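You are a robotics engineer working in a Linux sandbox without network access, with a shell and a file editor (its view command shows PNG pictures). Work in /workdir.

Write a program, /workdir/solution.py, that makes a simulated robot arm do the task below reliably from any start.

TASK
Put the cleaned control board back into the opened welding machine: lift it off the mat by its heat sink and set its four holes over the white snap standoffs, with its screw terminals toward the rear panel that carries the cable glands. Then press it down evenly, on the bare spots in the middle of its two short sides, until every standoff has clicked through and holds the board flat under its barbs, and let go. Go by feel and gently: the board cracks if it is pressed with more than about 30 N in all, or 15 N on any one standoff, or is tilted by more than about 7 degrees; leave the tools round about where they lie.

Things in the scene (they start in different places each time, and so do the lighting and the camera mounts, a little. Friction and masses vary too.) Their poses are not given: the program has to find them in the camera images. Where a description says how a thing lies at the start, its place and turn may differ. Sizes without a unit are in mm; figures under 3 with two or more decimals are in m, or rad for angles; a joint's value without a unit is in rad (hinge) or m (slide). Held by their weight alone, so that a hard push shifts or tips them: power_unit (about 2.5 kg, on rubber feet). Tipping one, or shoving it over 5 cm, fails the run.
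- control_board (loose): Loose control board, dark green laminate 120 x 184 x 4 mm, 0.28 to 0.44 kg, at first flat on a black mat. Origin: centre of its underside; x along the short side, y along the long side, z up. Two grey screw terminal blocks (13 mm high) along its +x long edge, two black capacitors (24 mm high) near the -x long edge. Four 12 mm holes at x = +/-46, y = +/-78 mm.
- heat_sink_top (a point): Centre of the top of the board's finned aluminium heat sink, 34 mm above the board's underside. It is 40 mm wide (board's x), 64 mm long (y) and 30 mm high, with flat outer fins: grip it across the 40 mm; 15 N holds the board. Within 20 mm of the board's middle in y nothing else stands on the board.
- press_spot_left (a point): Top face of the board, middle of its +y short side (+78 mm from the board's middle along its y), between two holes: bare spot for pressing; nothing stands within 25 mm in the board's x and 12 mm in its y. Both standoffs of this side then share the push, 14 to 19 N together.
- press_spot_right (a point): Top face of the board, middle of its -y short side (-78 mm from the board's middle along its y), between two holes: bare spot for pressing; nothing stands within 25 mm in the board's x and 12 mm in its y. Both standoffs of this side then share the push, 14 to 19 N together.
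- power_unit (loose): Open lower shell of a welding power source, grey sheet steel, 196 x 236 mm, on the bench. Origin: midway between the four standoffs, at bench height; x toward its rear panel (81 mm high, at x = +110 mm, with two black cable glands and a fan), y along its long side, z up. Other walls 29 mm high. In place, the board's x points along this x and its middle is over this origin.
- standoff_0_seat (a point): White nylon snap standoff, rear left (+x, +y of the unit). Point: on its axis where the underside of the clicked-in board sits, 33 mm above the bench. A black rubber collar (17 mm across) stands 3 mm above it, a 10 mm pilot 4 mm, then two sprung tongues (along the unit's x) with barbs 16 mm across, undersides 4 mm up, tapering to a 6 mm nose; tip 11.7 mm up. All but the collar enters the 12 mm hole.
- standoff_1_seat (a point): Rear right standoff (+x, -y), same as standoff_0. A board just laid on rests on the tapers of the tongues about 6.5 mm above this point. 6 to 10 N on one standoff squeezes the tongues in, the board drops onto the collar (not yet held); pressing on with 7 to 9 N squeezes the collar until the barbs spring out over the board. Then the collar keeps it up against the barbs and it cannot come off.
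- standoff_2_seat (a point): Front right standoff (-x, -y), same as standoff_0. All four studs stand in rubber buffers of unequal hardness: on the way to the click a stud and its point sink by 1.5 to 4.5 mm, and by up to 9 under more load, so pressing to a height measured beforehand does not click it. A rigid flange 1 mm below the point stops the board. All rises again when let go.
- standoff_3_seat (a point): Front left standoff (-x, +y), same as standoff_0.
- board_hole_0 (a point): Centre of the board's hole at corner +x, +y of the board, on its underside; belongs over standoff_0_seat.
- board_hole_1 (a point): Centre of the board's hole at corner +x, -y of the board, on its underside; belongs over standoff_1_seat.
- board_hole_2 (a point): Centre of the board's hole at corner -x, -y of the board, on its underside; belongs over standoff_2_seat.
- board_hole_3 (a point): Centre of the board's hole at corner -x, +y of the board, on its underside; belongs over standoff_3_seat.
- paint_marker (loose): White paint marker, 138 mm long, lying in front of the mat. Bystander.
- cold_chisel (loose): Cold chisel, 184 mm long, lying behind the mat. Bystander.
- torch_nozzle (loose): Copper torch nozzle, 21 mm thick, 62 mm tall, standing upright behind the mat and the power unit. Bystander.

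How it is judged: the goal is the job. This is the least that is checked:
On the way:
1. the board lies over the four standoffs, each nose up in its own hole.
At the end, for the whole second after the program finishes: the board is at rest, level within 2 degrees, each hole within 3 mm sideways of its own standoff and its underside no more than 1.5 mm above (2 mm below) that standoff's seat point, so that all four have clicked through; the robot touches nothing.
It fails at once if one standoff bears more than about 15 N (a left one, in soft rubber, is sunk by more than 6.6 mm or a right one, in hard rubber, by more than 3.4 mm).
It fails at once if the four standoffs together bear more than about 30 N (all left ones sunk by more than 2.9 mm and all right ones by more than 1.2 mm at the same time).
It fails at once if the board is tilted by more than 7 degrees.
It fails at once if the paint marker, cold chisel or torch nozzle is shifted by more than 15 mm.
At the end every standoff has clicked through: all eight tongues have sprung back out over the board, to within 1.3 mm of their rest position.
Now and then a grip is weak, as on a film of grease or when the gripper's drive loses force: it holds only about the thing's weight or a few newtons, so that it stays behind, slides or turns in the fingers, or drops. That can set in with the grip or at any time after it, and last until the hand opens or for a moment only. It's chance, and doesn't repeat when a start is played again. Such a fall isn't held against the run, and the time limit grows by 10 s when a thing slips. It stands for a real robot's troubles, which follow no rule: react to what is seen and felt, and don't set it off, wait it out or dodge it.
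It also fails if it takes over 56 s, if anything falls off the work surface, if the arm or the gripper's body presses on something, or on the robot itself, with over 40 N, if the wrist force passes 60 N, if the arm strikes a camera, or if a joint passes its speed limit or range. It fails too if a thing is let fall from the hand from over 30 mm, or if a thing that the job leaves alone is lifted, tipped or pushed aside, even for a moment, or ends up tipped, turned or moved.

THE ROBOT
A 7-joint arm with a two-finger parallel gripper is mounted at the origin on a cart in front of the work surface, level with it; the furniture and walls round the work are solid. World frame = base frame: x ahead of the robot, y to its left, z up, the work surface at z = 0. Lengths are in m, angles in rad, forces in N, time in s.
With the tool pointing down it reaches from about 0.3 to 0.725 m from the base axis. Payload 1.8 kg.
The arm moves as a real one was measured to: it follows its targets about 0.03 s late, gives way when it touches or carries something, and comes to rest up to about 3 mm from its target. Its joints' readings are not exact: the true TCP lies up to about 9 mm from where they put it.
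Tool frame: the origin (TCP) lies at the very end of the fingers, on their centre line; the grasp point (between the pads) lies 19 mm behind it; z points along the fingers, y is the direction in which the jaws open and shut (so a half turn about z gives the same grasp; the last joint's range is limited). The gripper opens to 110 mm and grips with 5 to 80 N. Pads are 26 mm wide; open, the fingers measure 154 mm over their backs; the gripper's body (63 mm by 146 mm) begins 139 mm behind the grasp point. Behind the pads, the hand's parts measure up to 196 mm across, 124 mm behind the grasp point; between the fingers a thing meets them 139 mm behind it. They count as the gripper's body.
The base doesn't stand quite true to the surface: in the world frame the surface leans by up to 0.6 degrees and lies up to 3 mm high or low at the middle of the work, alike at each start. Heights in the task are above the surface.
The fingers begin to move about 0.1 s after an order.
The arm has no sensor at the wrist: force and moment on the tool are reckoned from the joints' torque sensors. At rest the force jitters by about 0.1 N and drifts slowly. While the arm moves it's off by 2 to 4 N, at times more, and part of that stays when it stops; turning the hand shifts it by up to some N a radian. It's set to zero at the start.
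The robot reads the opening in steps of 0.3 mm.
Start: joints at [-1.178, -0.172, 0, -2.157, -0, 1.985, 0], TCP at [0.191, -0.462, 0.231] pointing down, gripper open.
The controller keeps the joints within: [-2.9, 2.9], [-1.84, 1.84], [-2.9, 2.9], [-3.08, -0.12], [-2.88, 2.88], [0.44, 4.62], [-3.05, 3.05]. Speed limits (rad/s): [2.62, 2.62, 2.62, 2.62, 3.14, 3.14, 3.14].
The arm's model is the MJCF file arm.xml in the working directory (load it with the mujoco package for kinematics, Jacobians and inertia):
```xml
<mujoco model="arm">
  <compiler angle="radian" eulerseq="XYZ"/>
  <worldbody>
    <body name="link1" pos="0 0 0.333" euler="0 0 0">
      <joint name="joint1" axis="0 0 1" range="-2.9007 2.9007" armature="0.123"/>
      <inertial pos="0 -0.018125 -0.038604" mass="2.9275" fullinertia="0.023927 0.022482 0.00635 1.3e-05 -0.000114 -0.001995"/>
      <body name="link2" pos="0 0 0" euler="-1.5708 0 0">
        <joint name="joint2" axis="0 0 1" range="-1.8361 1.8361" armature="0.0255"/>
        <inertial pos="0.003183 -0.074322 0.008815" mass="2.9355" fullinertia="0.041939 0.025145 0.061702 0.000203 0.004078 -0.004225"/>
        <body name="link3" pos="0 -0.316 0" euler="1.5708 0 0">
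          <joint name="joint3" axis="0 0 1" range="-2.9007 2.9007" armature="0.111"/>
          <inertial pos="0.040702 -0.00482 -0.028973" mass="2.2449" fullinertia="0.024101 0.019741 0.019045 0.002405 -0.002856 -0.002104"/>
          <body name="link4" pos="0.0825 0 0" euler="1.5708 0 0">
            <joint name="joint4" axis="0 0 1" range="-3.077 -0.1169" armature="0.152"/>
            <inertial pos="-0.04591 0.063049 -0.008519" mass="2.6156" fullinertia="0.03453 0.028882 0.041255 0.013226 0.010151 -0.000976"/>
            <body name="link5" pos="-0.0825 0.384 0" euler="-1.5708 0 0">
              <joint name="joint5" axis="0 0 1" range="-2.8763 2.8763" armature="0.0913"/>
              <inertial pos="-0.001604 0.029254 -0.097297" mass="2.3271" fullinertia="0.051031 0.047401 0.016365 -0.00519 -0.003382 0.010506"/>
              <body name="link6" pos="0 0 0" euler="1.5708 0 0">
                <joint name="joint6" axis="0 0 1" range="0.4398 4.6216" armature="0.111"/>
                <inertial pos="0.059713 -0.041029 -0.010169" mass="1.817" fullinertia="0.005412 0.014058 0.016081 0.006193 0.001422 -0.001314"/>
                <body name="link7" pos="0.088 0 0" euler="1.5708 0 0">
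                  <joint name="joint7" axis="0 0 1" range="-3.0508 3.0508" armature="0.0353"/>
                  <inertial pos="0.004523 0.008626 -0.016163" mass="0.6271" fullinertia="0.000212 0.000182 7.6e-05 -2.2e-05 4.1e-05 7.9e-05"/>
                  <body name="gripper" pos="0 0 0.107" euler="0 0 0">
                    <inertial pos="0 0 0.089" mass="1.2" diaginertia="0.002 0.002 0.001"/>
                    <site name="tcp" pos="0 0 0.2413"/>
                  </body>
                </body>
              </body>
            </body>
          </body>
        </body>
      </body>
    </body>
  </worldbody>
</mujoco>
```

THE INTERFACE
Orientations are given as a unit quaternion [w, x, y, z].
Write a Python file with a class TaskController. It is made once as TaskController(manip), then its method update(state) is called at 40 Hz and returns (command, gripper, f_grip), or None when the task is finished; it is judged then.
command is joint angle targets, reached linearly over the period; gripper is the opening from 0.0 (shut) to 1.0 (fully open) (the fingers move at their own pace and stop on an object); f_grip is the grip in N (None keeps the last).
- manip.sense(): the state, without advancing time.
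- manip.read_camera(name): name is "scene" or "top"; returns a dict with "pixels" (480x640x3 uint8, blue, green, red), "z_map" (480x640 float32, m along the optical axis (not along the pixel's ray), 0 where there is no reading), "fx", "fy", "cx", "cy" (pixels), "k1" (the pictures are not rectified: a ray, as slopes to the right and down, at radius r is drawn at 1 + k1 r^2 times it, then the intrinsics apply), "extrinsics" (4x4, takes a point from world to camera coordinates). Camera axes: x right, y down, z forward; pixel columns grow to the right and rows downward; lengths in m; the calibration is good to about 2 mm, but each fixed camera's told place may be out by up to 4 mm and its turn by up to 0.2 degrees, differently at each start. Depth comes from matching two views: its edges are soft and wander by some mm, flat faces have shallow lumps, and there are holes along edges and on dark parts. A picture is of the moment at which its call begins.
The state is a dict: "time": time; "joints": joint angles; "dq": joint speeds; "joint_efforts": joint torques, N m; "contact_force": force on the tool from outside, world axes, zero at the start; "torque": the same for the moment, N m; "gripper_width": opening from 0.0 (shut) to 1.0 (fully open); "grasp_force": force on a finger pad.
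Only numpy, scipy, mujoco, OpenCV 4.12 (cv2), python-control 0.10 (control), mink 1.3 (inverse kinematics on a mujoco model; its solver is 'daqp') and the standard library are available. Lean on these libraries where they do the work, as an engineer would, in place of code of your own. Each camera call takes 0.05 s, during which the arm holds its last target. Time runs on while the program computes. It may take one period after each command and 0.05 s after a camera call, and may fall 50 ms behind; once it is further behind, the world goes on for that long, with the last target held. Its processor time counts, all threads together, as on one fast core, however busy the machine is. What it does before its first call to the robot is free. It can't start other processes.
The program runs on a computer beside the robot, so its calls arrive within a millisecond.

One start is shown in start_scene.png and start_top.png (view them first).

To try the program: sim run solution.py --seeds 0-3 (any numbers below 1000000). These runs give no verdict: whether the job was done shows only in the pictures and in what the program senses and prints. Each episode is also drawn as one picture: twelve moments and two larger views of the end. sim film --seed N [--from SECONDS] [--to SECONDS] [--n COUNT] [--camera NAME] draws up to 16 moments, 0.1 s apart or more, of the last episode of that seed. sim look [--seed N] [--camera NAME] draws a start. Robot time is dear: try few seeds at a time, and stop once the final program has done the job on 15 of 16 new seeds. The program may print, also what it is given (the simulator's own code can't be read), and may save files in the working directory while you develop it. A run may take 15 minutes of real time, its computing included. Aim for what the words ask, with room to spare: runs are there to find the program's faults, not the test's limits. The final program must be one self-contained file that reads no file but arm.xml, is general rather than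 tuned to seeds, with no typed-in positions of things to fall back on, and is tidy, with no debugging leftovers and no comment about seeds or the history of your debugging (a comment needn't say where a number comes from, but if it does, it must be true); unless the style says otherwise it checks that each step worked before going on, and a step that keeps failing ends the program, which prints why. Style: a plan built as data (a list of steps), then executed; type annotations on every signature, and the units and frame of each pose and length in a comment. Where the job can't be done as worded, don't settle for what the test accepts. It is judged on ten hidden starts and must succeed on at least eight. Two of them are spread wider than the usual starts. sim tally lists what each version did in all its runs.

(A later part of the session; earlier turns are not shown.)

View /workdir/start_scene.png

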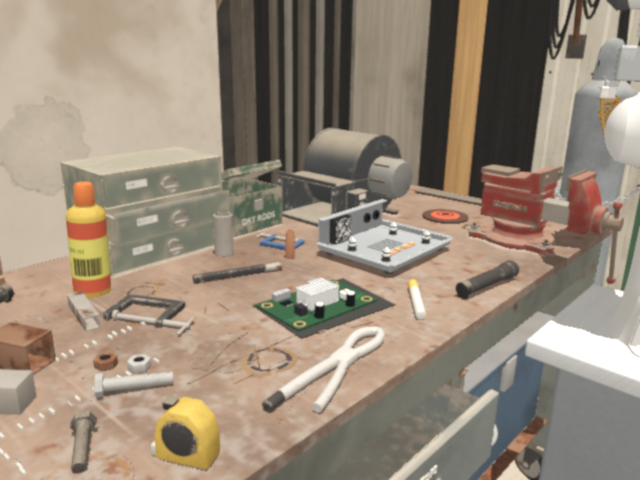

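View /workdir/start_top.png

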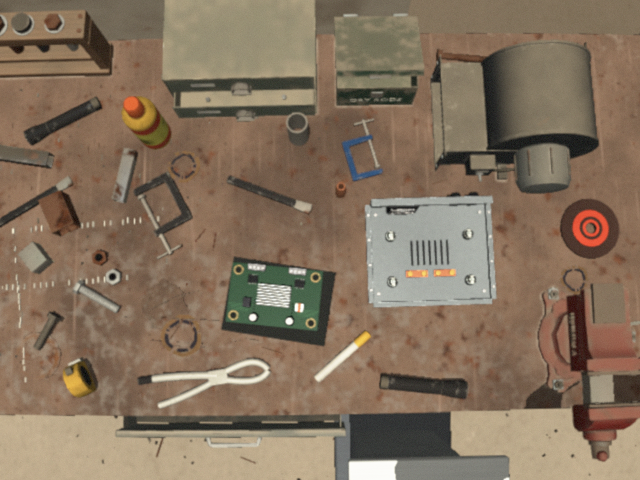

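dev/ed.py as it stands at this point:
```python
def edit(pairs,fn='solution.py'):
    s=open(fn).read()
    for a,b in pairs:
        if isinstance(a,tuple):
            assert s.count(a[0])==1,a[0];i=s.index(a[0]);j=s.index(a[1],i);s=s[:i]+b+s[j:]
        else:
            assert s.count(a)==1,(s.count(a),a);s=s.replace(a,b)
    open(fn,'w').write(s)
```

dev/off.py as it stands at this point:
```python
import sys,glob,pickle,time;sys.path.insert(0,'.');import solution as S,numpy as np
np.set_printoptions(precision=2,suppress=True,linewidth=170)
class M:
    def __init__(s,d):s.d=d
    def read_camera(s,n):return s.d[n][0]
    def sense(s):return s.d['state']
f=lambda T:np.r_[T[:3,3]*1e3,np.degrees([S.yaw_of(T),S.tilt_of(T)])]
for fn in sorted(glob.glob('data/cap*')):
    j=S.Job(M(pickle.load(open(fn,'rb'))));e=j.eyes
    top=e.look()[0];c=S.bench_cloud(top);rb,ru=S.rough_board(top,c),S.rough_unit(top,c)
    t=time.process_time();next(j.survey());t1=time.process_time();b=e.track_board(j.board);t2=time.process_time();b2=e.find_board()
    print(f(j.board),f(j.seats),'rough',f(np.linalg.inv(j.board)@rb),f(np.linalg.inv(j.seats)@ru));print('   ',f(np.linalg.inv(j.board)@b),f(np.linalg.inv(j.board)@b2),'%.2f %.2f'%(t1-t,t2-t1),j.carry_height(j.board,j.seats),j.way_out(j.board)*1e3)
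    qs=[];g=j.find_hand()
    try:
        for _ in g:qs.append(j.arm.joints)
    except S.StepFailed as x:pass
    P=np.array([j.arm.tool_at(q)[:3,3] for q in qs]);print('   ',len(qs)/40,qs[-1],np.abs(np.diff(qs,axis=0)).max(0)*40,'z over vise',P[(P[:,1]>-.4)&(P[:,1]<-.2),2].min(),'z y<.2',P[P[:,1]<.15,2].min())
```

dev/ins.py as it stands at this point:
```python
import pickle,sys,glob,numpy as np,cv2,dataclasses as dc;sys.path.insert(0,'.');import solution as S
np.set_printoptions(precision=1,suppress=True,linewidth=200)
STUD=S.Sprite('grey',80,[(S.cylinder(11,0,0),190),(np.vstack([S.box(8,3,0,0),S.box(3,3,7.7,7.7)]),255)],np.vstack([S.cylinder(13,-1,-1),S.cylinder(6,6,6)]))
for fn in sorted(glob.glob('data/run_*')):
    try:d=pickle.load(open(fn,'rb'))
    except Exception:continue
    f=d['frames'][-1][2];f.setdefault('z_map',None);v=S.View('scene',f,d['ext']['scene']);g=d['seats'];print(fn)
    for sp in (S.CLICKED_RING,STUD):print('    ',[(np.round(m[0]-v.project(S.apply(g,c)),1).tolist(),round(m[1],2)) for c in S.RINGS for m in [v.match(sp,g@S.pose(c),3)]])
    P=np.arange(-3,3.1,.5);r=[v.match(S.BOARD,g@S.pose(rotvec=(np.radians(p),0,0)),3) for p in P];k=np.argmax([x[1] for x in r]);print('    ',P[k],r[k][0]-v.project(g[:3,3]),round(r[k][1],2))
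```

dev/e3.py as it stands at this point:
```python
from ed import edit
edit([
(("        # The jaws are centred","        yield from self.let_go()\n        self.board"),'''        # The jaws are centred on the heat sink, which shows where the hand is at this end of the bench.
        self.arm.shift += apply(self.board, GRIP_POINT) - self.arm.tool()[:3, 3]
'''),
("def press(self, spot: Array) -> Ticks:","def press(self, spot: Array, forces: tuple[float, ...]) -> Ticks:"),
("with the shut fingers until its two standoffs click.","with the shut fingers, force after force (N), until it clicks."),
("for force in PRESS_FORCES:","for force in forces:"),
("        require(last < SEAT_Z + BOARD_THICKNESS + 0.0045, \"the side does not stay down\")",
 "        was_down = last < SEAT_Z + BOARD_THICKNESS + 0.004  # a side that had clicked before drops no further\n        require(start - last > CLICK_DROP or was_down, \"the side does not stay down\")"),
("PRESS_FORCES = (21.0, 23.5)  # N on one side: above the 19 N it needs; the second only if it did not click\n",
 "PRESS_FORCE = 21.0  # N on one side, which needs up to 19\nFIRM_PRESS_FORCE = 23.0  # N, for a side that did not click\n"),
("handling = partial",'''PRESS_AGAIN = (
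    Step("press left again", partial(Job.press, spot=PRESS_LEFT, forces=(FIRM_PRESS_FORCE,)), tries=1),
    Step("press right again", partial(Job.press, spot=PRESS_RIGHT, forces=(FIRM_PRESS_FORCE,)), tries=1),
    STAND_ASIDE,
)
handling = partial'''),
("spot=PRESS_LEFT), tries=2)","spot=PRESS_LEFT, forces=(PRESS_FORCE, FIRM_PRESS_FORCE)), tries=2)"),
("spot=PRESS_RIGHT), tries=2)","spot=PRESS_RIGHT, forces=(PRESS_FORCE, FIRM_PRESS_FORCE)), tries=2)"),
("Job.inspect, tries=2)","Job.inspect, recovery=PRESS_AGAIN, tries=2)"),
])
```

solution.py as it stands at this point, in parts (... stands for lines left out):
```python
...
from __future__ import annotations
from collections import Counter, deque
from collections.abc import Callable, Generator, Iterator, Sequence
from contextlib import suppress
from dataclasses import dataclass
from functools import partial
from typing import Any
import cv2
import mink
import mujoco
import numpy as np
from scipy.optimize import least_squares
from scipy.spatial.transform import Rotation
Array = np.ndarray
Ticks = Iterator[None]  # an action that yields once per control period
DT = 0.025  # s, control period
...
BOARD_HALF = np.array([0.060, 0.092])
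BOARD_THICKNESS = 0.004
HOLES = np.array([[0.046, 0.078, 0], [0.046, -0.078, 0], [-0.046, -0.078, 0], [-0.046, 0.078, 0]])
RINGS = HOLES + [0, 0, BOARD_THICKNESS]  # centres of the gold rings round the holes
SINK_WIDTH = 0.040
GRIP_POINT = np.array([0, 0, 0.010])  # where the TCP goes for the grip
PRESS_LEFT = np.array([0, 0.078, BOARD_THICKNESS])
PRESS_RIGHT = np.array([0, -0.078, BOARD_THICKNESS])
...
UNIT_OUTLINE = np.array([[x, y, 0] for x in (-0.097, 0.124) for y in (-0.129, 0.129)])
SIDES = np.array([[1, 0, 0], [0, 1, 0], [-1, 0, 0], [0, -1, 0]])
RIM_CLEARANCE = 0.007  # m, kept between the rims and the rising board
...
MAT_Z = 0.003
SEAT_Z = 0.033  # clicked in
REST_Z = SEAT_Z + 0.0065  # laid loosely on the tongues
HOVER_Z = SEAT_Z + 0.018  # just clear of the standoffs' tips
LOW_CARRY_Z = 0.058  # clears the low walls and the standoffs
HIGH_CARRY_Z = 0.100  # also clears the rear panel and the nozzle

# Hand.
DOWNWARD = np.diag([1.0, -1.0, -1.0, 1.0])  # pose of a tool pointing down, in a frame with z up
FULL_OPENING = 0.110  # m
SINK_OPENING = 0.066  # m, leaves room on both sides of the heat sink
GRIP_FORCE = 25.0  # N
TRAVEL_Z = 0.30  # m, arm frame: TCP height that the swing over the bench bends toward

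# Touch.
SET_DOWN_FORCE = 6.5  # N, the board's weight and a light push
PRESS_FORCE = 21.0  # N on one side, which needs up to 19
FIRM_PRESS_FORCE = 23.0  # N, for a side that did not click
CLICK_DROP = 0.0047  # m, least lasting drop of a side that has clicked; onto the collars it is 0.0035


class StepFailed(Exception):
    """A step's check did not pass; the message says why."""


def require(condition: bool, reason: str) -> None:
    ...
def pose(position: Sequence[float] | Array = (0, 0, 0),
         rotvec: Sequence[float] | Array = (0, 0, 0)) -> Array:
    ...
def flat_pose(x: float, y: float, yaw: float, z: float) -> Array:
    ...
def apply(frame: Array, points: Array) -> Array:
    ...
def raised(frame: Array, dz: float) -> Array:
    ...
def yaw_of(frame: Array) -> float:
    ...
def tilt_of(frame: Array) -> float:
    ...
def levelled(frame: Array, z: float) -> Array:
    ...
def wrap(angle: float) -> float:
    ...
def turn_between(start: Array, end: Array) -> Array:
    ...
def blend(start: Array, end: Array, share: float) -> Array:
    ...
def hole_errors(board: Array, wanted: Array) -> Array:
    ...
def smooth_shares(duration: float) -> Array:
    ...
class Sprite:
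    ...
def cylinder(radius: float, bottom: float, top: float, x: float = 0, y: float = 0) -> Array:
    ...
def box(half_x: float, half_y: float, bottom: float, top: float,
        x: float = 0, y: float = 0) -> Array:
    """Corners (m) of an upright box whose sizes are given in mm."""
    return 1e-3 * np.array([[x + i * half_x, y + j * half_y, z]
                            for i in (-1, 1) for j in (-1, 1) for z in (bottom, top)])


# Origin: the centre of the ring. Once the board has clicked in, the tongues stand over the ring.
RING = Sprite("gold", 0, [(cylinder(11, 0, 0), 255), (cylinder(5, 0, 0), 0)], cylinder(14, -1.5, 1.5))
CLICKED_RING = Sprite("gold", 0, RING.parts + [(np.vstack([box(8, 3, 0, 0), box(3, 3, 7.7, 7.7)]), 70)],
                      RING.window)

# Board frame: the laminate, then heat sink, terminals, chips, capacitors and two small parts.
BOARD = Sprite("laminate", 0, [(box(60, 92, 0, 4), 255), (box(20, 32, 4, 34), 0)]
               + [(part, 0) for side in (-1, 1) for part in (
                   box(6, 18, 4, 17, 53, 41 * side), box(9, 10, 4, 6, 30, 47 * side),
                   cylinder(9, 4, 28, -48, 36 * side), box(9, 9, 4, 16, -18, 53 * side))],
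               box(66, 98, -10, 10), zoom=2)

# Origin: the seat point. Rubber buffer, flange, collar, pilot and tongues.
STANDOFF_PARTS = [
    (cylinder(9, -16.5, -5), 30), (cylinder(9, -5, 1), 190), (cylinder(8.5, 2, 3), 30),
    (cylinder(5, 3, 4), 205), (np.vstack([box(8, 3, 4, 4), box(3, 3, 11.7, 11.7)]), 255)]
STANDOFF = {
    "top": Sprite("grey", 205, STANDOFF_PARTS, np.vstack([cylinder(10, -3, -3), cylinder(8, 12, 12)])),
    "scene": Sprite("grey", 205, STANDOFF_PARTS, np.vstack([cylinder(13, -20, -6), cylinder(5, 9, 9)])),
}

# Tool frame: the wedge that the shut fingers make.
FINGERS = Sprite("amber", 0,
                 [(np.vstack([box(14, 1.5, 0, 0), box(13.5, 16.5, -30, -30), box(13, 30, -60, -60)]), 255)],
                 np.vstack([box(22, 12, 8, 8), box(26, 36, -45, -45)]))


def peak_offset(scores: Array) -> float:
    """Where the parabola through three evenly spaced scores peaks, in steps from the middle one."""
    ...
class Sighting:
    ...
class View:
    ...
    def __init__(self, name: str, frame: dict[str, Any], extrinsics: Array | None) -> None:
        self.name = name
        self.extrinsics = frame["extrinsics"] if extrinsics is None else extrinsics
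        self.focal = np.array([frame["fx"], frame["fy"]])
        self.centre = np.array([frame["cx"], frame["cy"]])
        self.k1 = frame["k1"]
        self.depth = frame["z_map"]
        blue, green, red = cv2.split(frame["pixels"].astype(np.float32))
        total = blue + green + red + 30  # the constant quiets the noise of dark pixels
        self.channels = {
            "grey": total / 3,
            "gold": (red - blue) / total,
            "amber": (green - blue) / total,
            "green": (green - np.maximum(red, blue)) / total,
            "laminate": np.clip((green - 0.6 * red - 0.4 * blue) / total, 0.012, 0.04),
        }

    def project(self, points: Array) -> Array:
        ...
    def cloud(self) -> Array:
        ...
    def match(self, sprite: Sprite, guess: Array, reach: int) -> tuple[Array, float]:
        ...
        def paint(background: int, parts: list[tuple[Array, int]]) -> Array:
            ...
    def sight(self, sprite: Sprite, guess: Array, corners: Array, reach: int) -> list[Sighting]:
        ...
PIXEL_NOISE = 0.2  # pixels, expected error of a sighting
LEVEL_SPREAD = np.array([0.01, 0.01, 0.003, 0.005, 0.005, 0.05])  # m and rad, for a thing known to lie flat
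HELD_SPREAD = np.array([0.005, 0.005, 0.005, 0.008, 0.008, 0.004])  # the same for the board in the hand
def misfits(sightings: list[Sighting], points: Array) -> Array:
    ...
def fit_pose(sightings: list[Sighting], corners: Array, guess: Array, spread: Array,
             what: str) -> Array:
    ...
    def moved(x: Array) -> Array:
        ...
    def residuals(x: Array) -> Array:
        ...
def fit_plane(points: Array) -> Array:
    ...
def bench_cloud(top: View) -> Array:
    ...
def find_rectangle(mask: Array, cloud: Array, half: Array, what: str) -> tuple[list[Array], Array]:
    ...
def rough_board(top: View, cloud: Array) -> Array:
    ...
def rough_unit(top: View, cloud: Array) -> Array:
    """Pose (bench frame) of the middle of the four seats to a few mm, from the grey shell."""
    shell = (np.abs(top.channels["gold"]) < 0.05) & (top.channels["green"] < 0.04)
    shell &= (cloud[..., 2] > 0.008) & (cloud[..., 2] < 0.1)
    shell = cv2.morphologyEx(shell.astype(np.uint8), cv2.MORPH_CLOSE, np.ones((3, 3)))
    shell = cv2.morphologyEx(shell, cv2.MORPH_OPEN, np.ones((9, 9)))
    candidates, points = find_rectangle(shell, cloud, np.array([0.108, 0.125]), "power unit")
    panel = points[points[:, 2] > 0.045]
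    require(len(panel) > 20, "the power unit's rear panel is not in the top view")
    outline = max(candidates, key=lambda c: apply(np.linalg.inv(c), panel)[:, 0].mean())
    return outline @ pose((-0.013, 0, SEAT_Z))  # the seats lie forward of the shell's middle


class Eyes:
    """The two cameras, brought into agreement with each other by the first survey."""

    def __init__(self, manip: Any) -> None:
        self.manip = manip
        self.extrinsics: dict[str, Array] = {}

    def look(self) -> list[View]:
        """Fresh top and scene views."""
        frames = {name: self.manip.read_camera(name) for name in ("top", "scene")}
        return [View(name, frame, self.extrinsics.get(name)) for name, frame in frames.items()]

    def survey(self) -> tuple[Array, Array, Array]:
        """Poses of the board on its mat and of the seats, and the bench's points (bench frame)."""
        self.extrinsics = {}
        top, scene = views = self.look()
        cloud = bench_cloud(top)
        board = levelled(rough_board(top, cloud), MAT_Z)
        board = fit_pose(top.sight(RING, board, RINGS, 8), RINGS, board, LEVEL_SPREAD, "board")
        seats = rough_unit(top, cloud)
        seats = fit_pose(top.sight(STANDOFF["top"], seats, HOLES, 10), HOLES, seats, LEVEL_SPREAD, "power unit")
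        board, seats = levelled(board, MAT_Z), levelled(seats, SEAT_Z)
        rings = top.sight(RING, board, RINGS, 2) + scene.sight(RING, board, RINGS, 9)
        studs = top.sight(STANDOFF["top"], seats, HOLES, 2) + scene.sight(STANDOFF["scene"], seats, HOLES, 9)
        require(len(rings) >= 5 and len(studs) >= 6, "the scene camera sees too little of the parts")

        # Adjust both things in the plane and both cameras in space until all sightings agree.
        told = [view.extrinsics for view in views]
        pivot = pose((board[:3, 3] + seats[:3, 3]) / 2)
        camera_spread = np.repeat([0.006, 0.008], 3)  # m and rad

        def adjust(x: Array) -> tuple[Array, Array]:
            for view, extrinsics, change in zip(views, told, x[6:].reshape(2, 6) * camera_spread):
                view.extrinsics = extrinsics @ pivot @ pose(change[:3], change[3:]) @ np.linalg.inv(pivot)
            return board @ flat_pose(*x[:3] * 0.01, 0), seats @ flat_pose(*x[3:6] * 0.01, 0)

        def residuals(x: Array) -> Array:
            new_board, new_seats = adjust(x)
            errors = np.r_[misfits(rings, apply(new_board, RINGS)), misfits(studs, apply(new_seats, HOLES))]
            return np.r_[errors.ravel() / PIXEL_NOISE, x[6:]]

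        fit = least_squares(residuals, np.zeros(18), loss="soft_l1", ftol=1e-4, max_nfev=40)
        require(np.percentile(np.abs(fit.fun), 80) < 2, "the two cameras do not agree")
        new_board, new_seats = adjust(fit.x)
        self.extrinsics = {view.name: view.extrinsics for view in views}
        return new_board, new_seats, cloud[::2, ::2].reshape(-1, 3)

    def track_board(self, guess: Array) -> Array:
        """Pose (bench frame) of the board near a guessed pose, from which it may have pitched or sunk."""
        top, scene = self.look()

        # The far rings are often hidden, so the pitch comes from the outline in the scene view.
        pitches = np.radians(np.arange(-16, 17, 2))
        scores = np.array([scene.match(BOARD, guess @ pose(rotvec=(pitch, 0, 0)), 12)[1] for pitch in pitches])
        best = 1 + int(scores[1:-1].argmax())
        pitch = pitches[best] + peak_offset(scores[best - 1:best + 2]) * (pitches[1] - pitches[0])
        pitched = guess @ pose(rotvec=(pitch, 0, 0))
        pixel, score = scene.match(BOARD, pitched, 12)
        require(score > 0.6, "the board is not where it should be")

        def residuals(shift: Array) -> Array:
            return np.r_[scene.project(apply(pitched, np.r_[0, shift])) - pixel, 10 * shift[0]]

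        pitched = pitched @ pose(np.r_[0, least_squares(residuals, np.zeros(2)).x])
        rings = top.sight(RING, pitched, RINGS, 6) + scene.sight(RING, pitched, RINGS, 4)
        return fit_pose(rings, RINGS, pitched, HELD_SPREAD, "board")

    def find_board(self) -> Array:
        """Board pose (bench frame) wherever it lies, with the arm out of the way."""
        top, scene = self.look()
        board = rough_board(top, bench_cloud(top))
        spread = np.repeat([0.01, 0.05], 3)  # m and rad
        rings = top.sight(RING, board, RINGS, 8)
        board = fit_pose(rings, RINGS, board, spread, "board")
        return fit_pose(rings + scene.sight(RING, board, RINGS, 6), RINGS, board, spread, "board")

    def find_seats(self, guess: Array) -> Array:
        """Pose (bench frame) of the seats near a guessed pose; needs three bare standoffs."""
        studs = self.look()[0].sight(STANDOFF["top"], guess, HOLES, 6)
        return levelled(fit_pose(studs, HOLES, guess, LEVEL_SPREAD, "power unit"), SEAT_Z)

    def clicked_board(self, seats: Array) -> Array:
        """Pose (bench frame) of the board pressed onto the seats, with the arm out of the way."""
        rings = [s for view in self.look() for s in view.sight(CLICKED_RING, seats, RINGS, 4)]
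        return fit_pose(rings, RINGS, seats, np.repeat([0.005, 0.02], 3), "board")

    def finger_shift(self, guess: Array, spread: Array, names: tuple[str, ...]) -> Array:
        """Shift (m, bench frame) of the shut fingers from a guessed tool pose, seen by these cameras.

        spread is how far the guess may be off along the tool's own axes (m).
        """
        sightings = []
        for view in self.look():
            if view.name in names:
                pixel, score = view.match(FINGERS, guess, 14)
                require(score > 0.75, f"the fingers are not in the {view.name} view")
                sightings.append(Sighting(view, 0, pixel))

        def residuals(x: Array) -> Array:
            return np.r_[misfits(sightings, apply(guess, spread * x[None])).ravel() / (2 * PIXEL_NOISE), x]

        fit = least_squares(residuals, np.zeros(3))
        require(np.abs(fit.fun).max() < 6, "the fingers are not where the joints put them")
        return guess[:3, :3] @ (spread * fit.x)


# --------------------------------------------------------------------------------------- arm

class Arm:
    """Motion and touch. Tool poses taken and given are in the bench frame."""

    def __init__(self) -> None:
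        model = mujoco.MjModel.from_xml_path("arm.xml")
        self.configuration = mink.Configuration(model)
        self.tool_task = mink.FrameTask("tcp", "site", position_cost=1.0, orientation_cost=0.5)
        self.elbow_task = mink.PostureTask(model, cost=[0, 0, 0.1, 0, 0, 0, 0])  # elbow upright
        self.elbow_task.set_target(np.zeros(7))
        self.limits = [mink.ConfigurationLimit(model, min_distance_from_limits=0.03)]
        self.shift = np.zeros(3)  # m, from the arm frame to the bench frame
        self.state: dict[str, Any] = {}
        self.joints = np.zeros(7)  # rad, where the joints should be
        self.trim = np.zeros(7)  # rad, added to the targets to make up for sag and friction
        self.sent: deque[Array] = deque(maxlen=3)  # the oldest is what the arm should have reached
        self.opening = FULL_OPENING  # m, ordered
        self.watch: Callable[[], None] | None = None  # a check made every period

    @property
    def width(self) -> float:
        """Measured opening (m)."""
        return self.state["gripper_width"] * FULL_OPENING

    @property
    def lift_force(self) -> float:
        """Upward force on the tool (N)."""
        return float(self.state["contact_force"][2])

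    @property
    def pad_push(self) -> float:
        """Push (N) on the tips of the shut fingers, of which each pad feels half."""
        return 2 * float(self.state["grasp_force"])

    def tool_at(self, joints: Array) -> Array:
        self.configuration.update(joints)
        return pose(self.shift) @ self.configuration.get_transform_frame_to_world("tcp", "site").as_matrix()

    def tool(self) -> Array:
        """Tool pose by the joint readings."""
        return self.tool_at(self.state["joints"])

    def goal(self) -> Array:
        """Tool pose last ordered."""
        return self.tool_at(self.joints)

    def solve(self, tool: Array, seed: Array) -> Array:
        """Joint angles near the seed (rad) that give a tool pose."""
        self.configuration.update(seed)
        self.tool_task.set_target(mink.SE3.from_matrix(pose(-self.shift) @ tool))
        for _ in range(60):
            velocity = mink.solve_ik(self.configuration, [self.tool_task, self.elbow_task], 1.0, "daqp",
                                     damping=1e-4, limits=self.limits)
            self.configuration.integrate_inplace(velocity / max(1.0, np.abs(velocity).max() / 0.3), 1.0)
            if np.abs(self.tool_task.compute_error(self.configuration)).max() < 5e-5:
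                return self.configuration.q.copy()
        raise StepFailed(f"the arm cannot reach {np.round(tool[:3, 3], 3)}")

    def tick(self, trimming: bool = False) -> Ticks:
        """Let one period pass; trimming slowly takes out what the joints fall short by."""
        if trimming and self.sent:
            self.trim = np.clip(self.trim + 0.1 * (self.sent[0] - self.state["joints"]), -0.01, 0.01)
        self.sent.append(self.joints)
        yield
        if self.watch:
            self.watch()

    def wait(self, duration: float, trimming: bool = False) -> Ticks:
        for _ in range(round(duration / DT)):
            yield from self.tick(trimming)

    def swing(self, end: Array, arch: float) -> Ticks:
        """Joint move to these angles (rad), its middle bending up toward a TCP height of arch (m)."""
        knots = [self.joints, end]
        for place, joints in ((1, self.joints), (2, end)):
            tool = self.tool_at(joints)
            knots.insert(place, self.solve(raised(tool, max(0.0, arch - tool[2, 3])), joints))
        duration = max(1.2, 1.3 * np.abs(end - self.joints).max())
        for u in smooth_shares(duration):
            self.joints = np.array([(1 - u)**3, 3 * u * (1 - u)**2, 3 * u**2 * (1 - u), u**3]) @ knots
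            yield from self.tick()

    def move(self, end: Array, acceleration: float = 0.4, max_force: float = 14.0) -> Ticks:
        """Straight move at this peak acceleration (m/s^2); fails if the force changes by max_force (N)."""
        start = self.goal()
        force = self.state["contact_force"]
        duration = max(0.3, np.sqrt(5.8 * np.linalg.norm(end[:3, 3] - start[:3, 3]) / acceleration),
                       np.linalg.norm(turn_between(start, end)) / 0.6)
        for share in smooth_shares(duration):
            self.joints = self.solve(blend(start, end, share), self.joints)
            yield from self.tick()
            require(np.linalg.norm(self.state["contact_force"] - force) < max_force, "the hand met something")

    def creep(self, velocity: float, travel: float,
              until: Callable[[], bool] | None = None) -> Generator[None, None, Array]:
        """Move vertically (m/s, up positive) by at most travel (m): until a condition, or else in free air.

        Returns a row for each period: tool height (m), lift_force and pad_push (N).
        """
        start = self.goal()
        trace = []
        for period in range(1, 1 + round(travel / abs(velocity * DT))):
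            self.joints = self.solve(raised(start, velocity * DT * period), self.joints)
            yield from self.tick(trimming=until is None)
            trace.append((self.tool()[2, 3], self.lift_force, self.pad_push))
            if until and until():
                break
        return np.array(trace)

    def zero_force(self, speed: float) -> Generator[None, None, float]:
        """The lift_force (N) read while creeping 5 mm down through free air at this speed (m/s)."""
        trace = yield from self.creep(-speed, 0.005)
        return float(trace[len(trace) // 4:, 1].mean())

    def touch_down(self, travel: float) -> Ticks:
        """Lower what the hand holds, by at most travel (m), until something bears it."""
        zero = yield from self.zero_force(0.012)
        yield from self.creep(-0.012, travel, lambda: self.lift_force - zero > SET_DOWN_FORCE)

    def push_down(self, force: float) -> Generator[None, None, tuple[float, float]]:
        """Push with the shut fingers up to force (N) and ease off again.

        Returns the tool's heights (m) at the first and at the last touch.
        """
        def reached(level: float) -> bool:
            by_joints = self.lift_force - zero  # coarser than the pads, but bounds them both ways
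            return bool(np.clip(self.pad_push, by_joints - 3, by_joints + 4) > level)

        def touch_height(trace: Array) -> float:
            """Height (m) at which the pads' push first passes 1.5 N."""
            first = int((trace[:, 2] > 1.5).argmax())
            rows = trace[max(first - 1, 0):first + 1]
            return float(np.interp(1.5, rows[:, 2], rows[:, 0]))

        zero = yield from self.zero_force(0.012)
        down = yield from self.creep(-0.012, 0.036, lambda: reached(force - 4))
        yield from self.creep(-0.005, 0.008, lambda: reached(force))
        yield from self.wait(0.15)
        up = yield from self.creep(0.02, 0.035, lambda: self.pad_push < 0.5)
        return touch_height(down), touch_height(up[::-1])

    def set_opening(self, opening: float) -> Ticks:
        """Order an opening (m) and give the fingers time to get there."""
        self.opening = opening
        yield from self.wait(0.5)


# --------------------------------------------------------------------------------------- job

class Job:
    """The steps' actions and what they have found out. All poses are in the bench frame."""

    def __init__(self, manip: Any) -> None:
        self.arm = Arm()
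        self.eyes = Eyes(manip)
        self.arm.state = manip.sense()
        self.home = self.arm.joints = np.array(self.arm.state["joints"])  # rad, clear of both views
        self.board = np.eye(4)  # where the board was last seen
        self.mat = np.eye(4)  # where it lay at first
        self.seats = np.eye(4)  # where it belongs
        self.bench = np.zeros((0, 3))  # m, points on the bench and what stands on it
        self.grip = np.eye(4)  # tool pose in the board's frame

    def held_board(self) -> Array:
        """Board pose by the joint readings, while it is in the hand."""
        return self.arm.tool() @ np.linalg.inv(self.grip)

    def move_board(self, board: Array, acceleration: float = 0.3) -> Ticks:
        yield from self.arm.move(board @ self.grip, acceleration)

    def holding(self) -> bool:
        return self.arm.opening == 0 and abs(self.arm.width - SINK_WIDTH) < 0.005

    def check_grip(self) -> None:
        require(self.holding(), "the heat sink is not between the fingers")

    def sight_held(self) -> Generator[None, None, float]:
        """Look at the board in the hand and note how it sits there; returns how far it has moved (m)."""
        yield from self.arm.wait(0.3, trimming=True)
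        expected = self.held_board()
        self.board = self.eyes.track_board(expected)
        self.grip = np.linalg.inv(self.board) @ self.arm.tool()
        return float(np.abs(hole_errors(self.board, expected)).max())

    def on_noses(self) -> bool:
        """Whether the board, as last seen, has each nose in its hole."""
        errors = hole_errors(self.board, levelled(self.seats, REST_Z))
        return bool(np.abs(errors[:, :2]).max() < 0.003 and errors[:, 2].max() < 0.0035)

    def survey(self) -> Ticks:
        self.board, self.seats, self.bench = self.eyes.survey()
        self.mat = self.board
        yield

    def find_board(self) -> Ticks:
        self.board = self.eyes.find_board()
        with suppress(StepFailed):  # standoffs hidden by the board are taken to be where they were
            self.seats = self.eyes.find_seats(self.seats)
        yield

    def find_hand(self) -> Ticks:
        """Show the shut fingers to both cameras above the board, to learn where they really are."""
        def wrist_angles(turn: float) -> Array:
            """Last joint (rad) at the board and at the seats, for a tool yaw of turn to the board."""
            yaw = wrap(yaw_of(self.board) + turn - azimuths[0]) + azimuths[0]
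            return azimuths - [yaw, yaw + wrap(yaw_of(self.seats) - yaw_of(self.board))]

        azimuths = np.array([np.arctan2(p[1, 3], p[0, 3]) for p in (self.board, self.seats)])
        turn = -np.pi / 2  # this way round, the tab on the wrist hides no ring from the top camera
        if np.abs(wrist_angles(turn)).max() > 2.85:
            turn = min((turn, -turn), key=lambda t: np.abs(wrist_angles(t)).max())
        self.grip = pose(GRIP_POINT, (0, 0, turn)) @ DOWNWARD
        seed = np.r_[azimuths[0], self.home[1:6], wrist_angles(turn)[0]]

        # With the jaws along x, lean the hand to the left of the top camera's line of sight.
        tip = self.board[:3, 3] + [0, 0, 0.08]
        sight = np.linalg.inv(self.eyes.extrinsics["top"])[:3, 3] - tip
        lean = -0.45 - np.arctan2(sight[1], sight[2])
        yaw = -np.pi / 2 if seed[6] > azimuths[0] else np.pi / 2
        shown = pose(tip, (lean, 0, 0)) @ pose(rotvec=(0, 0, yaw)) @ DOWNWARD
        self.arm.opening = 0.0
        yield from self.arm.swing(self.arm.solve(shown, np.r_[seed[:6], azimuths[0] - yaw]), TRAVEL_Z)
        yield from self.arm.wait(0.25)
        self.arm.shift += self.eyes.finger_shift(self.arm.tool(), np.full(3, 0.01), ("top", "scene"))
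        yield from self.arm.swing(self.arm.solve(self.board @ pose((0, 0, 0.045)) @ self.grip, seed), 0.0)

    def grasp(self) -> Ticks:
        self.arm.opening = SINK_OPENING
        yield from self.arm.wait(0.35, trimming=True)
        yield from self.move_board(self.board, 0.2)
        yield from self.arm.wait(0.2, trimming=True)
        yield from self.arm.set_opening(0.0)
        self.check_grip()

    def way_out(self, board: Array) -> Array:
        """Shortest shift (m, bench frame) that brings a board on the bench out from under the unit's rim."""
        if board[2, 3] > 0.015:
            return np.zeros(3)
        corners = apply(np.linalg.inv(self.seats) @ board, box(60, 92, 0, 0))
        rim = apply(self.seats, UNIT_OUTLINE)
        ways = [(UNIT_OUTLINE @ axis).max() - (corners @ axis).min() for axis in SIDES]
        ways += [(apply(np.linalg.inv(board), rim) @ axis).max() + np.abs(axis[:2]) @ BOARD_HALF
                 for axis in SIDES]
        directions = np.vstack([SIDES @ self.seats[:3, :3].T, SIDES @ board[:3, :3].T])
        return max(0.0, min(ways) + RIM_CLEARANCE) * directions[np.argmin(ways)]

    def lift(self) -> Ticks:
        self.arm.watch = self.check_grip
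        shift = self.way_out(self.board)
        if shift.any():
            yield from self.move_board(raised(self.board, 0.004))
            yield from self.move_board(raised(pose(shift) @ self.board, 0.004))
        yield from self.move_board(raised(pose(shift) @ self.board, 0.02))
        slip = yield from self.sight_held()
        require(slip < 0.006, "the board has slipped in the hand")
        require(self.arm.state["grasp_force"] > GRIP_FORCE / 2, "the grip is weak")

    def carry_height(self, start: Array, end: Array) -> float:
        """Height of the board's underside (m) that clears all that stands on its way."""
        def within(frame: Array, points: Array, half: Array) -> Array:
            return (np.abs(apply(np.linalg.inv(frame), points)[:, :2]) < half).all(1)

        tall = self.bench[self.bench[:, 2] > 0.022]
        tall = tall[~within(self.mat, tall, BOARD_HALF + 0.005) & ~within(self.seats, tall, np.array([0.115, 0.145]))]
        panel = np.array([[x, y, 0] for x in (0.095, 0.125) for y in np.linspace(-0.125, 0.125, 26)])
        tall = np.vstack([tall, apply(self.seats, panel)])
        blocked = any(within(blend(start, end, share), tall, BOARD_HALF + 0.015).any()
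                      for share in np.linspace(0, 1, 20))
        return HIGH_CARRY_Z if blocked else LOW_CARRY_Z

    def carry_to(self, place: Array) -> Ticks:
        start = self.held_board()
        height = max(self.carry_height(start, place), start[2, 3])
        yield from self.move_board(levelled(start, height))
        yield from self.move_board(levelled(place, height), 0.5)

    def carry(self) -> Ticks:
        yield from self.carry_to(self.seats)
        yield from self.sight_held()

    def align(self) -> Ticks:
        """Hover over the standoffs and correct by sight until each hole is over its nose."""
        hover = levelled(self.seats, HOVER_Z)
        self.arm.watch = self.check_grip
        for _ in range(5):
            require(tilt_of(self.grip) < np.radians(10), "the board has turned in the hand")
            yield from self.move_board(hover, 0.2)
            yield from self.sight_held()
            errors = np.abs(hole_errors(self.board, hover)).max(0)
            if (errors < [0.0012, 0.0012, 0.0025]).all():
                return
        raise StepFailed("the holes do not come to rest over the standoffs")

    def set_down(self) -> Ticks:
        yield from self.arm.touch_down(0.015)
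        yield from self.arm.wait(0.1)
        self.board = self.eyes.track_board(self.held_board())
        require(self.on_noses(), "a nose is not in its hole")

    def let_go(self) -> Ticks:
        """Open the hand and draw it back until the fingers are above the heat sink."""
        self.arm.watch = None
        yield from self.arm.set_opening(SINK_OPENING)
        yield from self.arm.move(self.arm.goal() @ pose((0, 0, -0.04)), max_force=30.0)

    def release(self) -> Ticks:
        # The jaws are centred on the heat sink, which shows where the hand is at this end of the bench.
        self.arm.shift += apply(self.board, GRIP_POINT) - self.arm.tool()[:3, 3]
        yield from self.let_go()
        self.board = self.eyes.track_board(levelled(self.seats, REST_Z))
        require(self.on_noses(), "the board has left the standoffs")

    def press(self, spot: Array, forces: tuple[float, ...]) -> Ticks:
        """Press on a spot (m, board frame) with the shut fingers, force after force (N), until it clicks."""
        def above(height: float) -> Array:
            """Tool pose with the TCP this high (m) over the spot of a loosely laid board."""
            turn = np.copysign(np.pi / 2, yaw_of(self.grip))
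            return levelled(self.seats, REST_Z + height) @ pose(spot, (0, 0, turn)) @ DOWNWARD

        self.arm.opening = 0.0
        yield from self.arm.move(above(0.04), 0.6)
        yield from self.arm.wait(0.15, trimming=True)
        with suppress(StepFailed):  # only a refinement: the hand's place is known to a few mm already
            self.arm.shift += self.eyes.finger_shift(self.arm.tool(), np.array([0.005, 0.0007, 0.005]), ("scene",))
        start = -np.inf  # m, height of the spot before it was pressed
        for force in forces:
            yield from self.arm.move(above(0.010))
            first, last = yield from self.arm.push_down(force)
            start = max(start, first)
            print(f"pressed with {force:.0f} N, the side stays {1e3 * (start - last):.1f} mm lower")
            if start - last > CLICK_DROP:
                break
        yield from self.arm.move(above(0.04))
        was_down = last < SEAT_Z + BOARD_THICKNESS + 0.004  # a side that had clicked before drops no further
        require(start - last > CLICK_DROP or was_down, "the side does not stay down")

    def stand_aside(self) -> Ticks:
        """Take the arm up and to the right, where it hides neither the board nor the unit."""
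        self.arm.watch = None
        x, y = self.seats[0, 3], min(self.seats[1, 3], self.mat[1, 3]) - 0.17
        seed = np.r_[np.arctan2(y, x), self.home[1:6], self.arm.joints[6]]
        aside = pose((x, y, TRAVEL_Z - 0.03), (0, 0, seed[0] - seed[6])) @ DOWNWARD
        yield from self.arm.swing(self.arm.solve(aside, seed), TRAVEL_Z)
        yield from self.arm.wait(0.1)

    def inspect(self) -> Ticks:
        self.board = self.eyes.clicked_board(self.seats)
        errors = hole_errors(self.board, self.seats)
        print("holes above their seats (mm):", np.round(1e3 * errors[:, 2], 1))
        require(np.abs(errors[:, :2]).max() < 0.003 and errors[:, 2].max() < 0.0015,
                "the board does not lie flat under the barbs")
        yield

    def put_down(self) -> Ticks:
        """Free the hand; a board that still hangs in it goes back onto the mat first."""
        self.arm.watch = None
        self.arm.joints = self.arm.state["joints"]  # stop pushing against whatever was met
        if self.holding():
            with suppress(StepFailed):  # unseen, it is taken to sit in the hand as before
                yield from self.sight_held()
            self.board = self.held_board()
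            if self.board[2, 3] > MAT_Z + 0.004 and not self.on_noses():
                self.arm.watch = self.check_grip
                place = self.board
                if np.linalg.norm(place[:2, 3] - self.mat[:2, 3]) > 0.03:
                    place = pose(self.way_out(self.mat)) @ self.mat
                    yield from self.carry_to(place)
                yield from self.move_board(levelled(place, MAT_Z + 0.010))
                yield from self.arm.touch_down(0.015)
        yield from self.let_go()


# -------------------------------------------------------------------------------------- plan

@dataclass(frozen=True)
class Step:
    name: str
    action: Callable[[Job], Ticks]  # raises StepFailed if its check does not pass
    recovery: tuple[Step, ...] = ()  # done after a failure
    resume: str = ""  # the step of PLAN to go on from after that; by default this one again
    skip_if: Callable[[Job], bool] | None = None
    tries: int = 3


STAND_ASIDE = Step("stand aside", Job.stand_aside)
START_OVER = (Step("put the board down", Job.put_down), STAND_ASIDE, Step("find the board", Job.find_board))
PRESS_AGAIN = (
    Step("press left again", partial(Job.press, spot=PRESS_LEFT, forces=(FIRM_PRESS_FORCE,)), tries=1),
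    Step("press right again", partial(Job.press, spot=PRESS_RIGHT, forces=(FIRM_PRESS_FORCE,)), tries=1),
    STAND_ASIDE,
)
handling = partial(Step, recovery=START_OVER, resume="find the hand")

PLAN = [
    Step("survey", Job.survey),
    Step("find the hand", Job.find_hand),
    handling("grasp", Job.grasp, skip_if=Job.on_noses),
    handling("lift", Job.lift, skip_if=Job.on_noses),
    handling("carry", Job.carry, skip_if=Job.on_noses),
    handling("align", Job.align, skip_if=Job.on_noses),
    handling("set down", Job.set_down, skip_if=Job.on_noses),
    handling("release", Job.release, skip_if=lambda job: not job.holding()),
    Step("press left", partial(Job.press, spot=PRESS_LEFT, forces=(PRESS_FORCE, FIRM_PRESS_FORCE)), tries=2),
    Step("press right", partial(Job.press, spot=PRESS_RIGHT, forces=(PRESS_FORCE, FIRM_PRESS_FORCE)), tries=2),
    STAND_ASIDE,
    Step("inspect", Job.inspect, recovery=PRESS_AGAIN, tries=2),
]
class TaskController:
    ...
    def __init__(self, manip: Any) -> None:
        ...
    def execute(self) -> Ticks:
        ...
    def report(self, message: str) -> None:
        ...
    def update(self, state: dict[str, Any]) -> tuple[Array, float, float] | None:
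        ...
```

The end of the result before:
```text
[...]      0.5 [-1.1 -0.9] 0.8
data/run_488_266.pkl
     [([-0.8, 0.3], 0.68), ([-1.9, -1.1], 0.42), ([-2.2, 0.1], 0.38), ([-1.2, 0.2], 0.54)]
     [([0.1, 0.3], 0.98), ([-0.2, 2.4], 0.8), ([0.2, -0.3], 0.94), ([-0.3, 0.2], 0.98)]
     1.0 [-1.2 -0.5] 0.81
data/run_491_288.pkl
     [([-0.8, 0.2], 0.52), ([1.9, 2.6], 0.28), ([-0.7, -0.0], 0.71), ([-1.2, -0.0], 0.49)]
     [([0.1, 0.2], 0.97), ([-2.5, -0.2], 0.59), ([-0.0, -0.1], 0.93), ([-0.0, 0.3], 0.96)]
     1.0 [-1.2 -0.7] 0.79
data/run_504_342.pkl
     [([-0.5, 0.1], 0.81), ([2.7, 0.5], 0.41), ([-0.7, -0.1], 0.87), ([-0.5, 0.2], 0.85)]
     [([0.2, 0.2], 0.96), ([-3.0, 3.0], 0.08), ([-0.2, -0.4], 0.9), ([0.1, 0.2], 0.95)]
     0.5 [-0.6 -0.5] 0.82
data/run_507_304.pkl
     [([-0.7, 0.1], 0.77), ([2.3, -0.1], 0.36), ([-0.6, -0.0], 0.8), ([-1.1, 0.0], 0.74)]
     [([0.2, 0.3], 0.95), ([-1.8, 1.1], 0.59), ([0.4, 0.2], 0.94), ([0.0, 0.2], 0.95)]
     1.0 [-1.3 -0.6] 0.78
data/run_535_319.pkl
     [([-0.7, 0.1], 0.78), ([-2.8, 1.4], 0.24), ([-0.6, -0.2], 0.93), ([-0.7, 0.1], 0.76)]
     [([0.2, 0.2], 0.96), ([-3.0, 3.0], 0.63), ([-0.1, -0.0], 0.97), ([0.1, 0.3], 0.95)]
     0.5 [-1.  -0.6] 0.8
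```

```bash
cd /workdir; cat > dev/ins2.py <<'E'
import pickle,sys,glob,numpy as np,cv2,dataclasses as dc;sys.path.insert(0,'.');import solution as S
np.set_printoptions(precision=1,suppress=True,linewidth=200)
def sp(h): return S.Sprite('blue',60,[(S.cylinder(11,0,0),90),(np.vstack([S.box(h,3.5,0,0),S.box(3,3,7.7,7.7)]),255)],S.cylinder(12,0,0))
H=np.arange(3,10.1,.5)
def V(n,f,d):
    v=S.View(n,f,d['ext'][n]);b,g,r=cv2.split(f['pixels'].astype('f4'));v.channels['blue']=b;v.channels['yellow']=(np.minimum(r,g)-b)/(r+g+b+30);return v
def span(v,g,c):
    s=[v.match(sp(h),g@S.pose(c),2)[1] for h in H];return (H[np.argmax(s)].item(),round(max(s),2))
for fn in sorted(glob.glob('data/run_*')):
    try:d=pickle.load(open(fn,'rb'))
    except Exception:continue
    g=d['seats'];v=V('top',d['frames'][-2][2],d);t=d['tracks'][-1][0];v2=V('top',[f for tt,n,f in d['frames'] if abs(tt-t)<.06 and n=='top'][0],d)
    print(fn,[span(v,g,c) for c in S.RINGS],'loose',span(v2,S.raised(g,.006),S.RINGS[0]))
    L=d['log'];r=[]
    for tt,n,f in d['frames'][2:4]:
        tip=d['mat'][:3,3]+[0,0,.08];s=np.linalg.inv(d['ext']['top'])[:3,3]-tip;T=S.pose(tip,(-.45-np.arctan2(s[1],s[2]),0,0))@S.pose(rotvec=(0,0,np.pi/2))@S.DOWNWARD
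        v=V(n,f,d);r+=[(np.round(m[0]-v.project(tip),1).tolist(),round(m[1],2)) for ch in('amber','yellow') for m in[v.match(dc.replace(S.FINGERS,channel=ch),T,14)]]
    print('     ',r)
E
python dev/ins2.py
```

```text
data/run_441_315.pkl [(8.0, 0.98), (8.0, 0.98), (8.0, 0.98), (8.0, 0.97)] loose (5.5, 0.97)
      [([0.1, 0.1], 0.79), ([0.3, 0.0], 0.85), ([1.2, 0.1], 0.99), ([1.2, 0.1], 0.99)]
data/run_457_259.pkl [(8.0, 0.81), (8.0, 0.97), (6.5, 0.82), (8.0, 0.98)] loose (5.0, 0.99)
      [([0.1, 1.5], 0.8), ([0.3, 1.4], 0.85), ([1.9, 0.6], 1.0), ([1.9, 0.6], 1.0)]
data/run_488_266.pkl [(8.0, 0.98), (8.0, 0.98), (8.5, 0.97), (8.5, 0.97)] loose (5.5, 0.98)
      [([1.3, 1.5], 0.8), ([1.4, 1.6], 0.82), ([3.2, 0.3], 0.96), ([3.3, 0.0], 0.95)]
data/run_491_288.pkl [(8.5, 0.97), (8.5, 0.95), (8.5, 0.97), (8.5, 0.97)] loose (4.5, 0.94)
      [([0.2, 2.4], 0.79), ([0.4, 2.4], 0.84), ([3.0, 0.4], 0.93), ([3.0, 0.3], 0.9)]
data/run_504_342.pkl [(8.0, 0.97), (8.5, 0.94), (6.0, 0.13), (8.0, 0.97)] loose (3.5, 0.92)
      [([0.3, 2.0], 0.78), ([0.6, 1.9], 0.82), ([1.8, 0.8], 0.96), ([1.8, 0.8], 0.96)]
data/run_507_304.pkl [(8.0, 0.96), (9.0, 0.92), (9.0, 0.85), (8.5, 0.95)] loose (7.0, 0.86)
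      [([1.5, 1.3], 0.83), ([1.7, 1.3], 0.86), ([2.9, -0.1], 0.93), ([3.0, -0.3], 0.88)]
data/run_535_319.pkl [(8.0, 0.93), (8.0, 0.96), (8.0, 0.98), (8.0, 0.94)] loose (3.0, 0.91)
      [([1.5, 0.8], 0.82), ([1.6, 0.8], 0.83), ([2.7, 0.2], 0.92), ([2.7, 0.3], 0.88)]
```

```bash
cd /workdir; cat > dev/e4.py <<'E'
from ed import edit
edit([
(("# Origin: the centre of the ring.","# Board frame: the laminate"),'''# Origin: the centre of the ring.
RING = Sprite("gold", 0, [(cylinder(11, 0, 0), 255), (cylinder(5, 0, 0), 0)], cylinder(14, -1.5, 1.5))

# The same origin: white tongues standing in the ring, by their span (m). Sprung out it is 0.016.
TONGUES = {2e-3 * half: Sprite("blue", 60, [(cylinder(11, 0, 0), 90),
                                            (np.vstack([box(half, 3.5, 0, 0), box(3, 3, 7.7, 7.7)]), 255)],
                               cylinder(12, 0, 0))
           for half in np.arange(3, 9.1, 0.5)}

'''),
('''            "amber": (green - blue) / total,\n''','''            "blue": blue,\n            "amber": (np.minimum(red, green) - blue) / total,\n'''),
("box(13, 30, -60, -60)]), 255)],","box(13, 30, -60, -60),\n                             box(13, 40, -100, -100)]), 255)],"),
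("require(score > 0.75, f\"the fingers","require(score > 0.65, f\"the fingers"),
(("    def clicked_board(","    def finger_shift("),'''    def tongue_spans(self, seats: Array) -> Array:
        """Span (m) of each standoff's tongues over the board; NaN where a shadow's edge spoils the view."""
        top = self.look()[0]
        require(len(top.sight(RING, seats, RINGS, 2)) >= 3, "the board is not on the standoffs")
        spans = []
        for ring in RINGS:
            score, span = max((top.match(sprite, seats @ pose(ring), 2)[1], span)
                              for span, sprite in TONGUES.items())
            spans.append(span if score > 0.9 else np.nan)
        return np.array(spans)

'''),
(("        self.board = self.eyes.clicked_board","        yield\n\n    def put_down"),'''        spans = self.eyes.tongue_spans(self.seats)
        print("tongue spans (mm):", np.round(1e3 * spans))
        require(not (spans < 0.0135).any(), "a standoff's tongues have not sprung out over the board")
'''),
(("        duration = max(1.2, 1.3","    def move("),'''
        def path(duration: float) -> Array:
            u = smooth_shares(duration)
            return np.c_[(1 - u)**3, 3 * u * (1 - u)**2, 3 * u**2 * (1 - u), u**3] @ knots

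        peak = np.abs(np.diff(path(1.0), axis=0) / DT / SWING_SPEEDS).max()
        for self.joints in path(max(shortest, peak)):
            yield from self.tick()

'''),
("        for self.joints in path(max(shortest, peak)):\n","        for joints in path(max(1.2, peak)):\n            self.joints = joints\n"),
("TRAVEL_Z = 0.30  # m, arm frame: TCP height that the swing over the bench bends toward\n",
 "TRAVEL_Z = 0.30  # m, bench frame: TCP height that a swing over the bench bends toward\nSWING_SPEEDS = np.array([1.7, 1.0, 1.7, 1.2, 2.0, 1.6, 2.1])  # rad/s, the joints' top speeds in a swing\n"),
(("PRESS_AGAIN = (","handling = partial"),""),
("Job.inspect, recovery=PRESS_AGAIN, tries=2)","Job.inspect, tries=2)"),
("PRESS_FORCE = 21.0  # N on one side, which needs up to 19\nFIRM_PRESS_FORCE = 23.0  # N, for a side that did not click\n",
 "PRESS_FORCES = (21.0, 23.0)  # N on one side, which needs up to 19; the second only if it did not click\n"),
("def press(self, spot: Array, forces: tuple[float, ...]) -> Ticks:","def press(self, spot: Array) -> Ticks:"),
("with the shut fingers, force after force (N), until it clicks.","with the shut fingers until its two standoffs click."),
("for force in forces:","for force in PRESS_FORCES:"),
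("spot=PRESS_LEFT, forces=(PRESS_FORCE, FIRM_PRESS_FORCE)), tries=2)","spot=PRESS_LEFT), tries=2)"),
("spot=PRESS_RIGHT, forces=(PRESS_FORCE, FIRM_PRESS_FORCE)), tries=2)","spot=PRESS_RIGHT), tries=2)"),
])
E
python dev/e4.py; python dev/ins2.py | grep -v data; sed -i "s/n,f));return f/n,{**f,'z_map':f['z_map'].astype('f2') if n=='top' else None}));return f/" dev/wrap.txt; python dev/off.py | grep vise
```

```text
      [([1.8, -0.0], 0.95), ([1.8, -0.0], 0.95), ([1.2, 0.1], 0.99), ([1.2, 0.1], 0.99)]
      [([1.8, 1.4], 0.97), ([1.8, 1.4], 0.97), ([1.9, 0.6], 1.0), ([1.9, 0.6], 1.0)]
      [([3.1, 1.7], 0.96), ([3.1, 1.7], 0.96), ([3.3, 0.1], 0.95), ([3.3, 0.1], 0.95)]
      [([2.0, 2.3], 0.97), ([2.0, 2.3], 0.97), ([3.0, 0.3], 0.9), ([3.0, 0.3], 0.9)]
      [([2.2, 1.9], 0.95), ([2.2, 1.9], 0.95), ([1.8, 0.8], 0.96), ([1.8, 0.8], 0.96)]
      [([3.2, 1.4], 0.96), ([3.2, 1.4], 0.96), ([3.0, -0.3], 0.88), ([3.0, -0.3], 0.88)]
      [([3.1, 1.0], 0.96), ([3.1, 1.0], 0.96), ([2.7, 0.3], 0.88), ([2.7, 0.3], 0.88)]
    3.35 [ 0.68  0.56 -0.   -1.55 -0.29  1.87  2.37] [1.69 0.64 0.   0.74 0.26 0.37 2.09] z over vise 0.2768116334519937 z y<.2 0.22104016469703613
    3.4 [ 0.68  0.39 -0.   -1.83 -0.34  1.93  2.41] [1.66 0.46 0.   0.44 0.29 0.32 2.09] z over vise 0.2679923446393612 z y<.2 0.20219965771337947
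    3.4 [ 0.73  0.51 -0.   -1.62 -0.26  1.89  2.41] [1.71 0.59 0.   0.66 0.23 0.35 2.1 ] z over vise 0.2746261957042409 z y<.2 0.225759952867789
    3.5 [ 0.77  0.34 -0.   -1.89 -0.28  1.96  2.48] [1.69 0.4  0.   0.39 0.23 0.32 2.09] z over vise 0.26765091049426026 z y<.2 0.21759554430176922
    3.3 [ 0.61  0.46 -0.   -1.73 -0.35  1.92  2.35] [1.66 0.54 0.   0.56 0.32 0.33 2.1 ] z over vise 0.268394790908716 z y<.2 0.19594360841011543
    3.4 [ 0.69  0.41 -0.   -1.79 -0.31  1.93  2.41] [1.68 0.48 0.   0.49 0.27 0.32 2.1 ] z over vise 0.2702055320032716 z y<.2 0.21248486734858818
```

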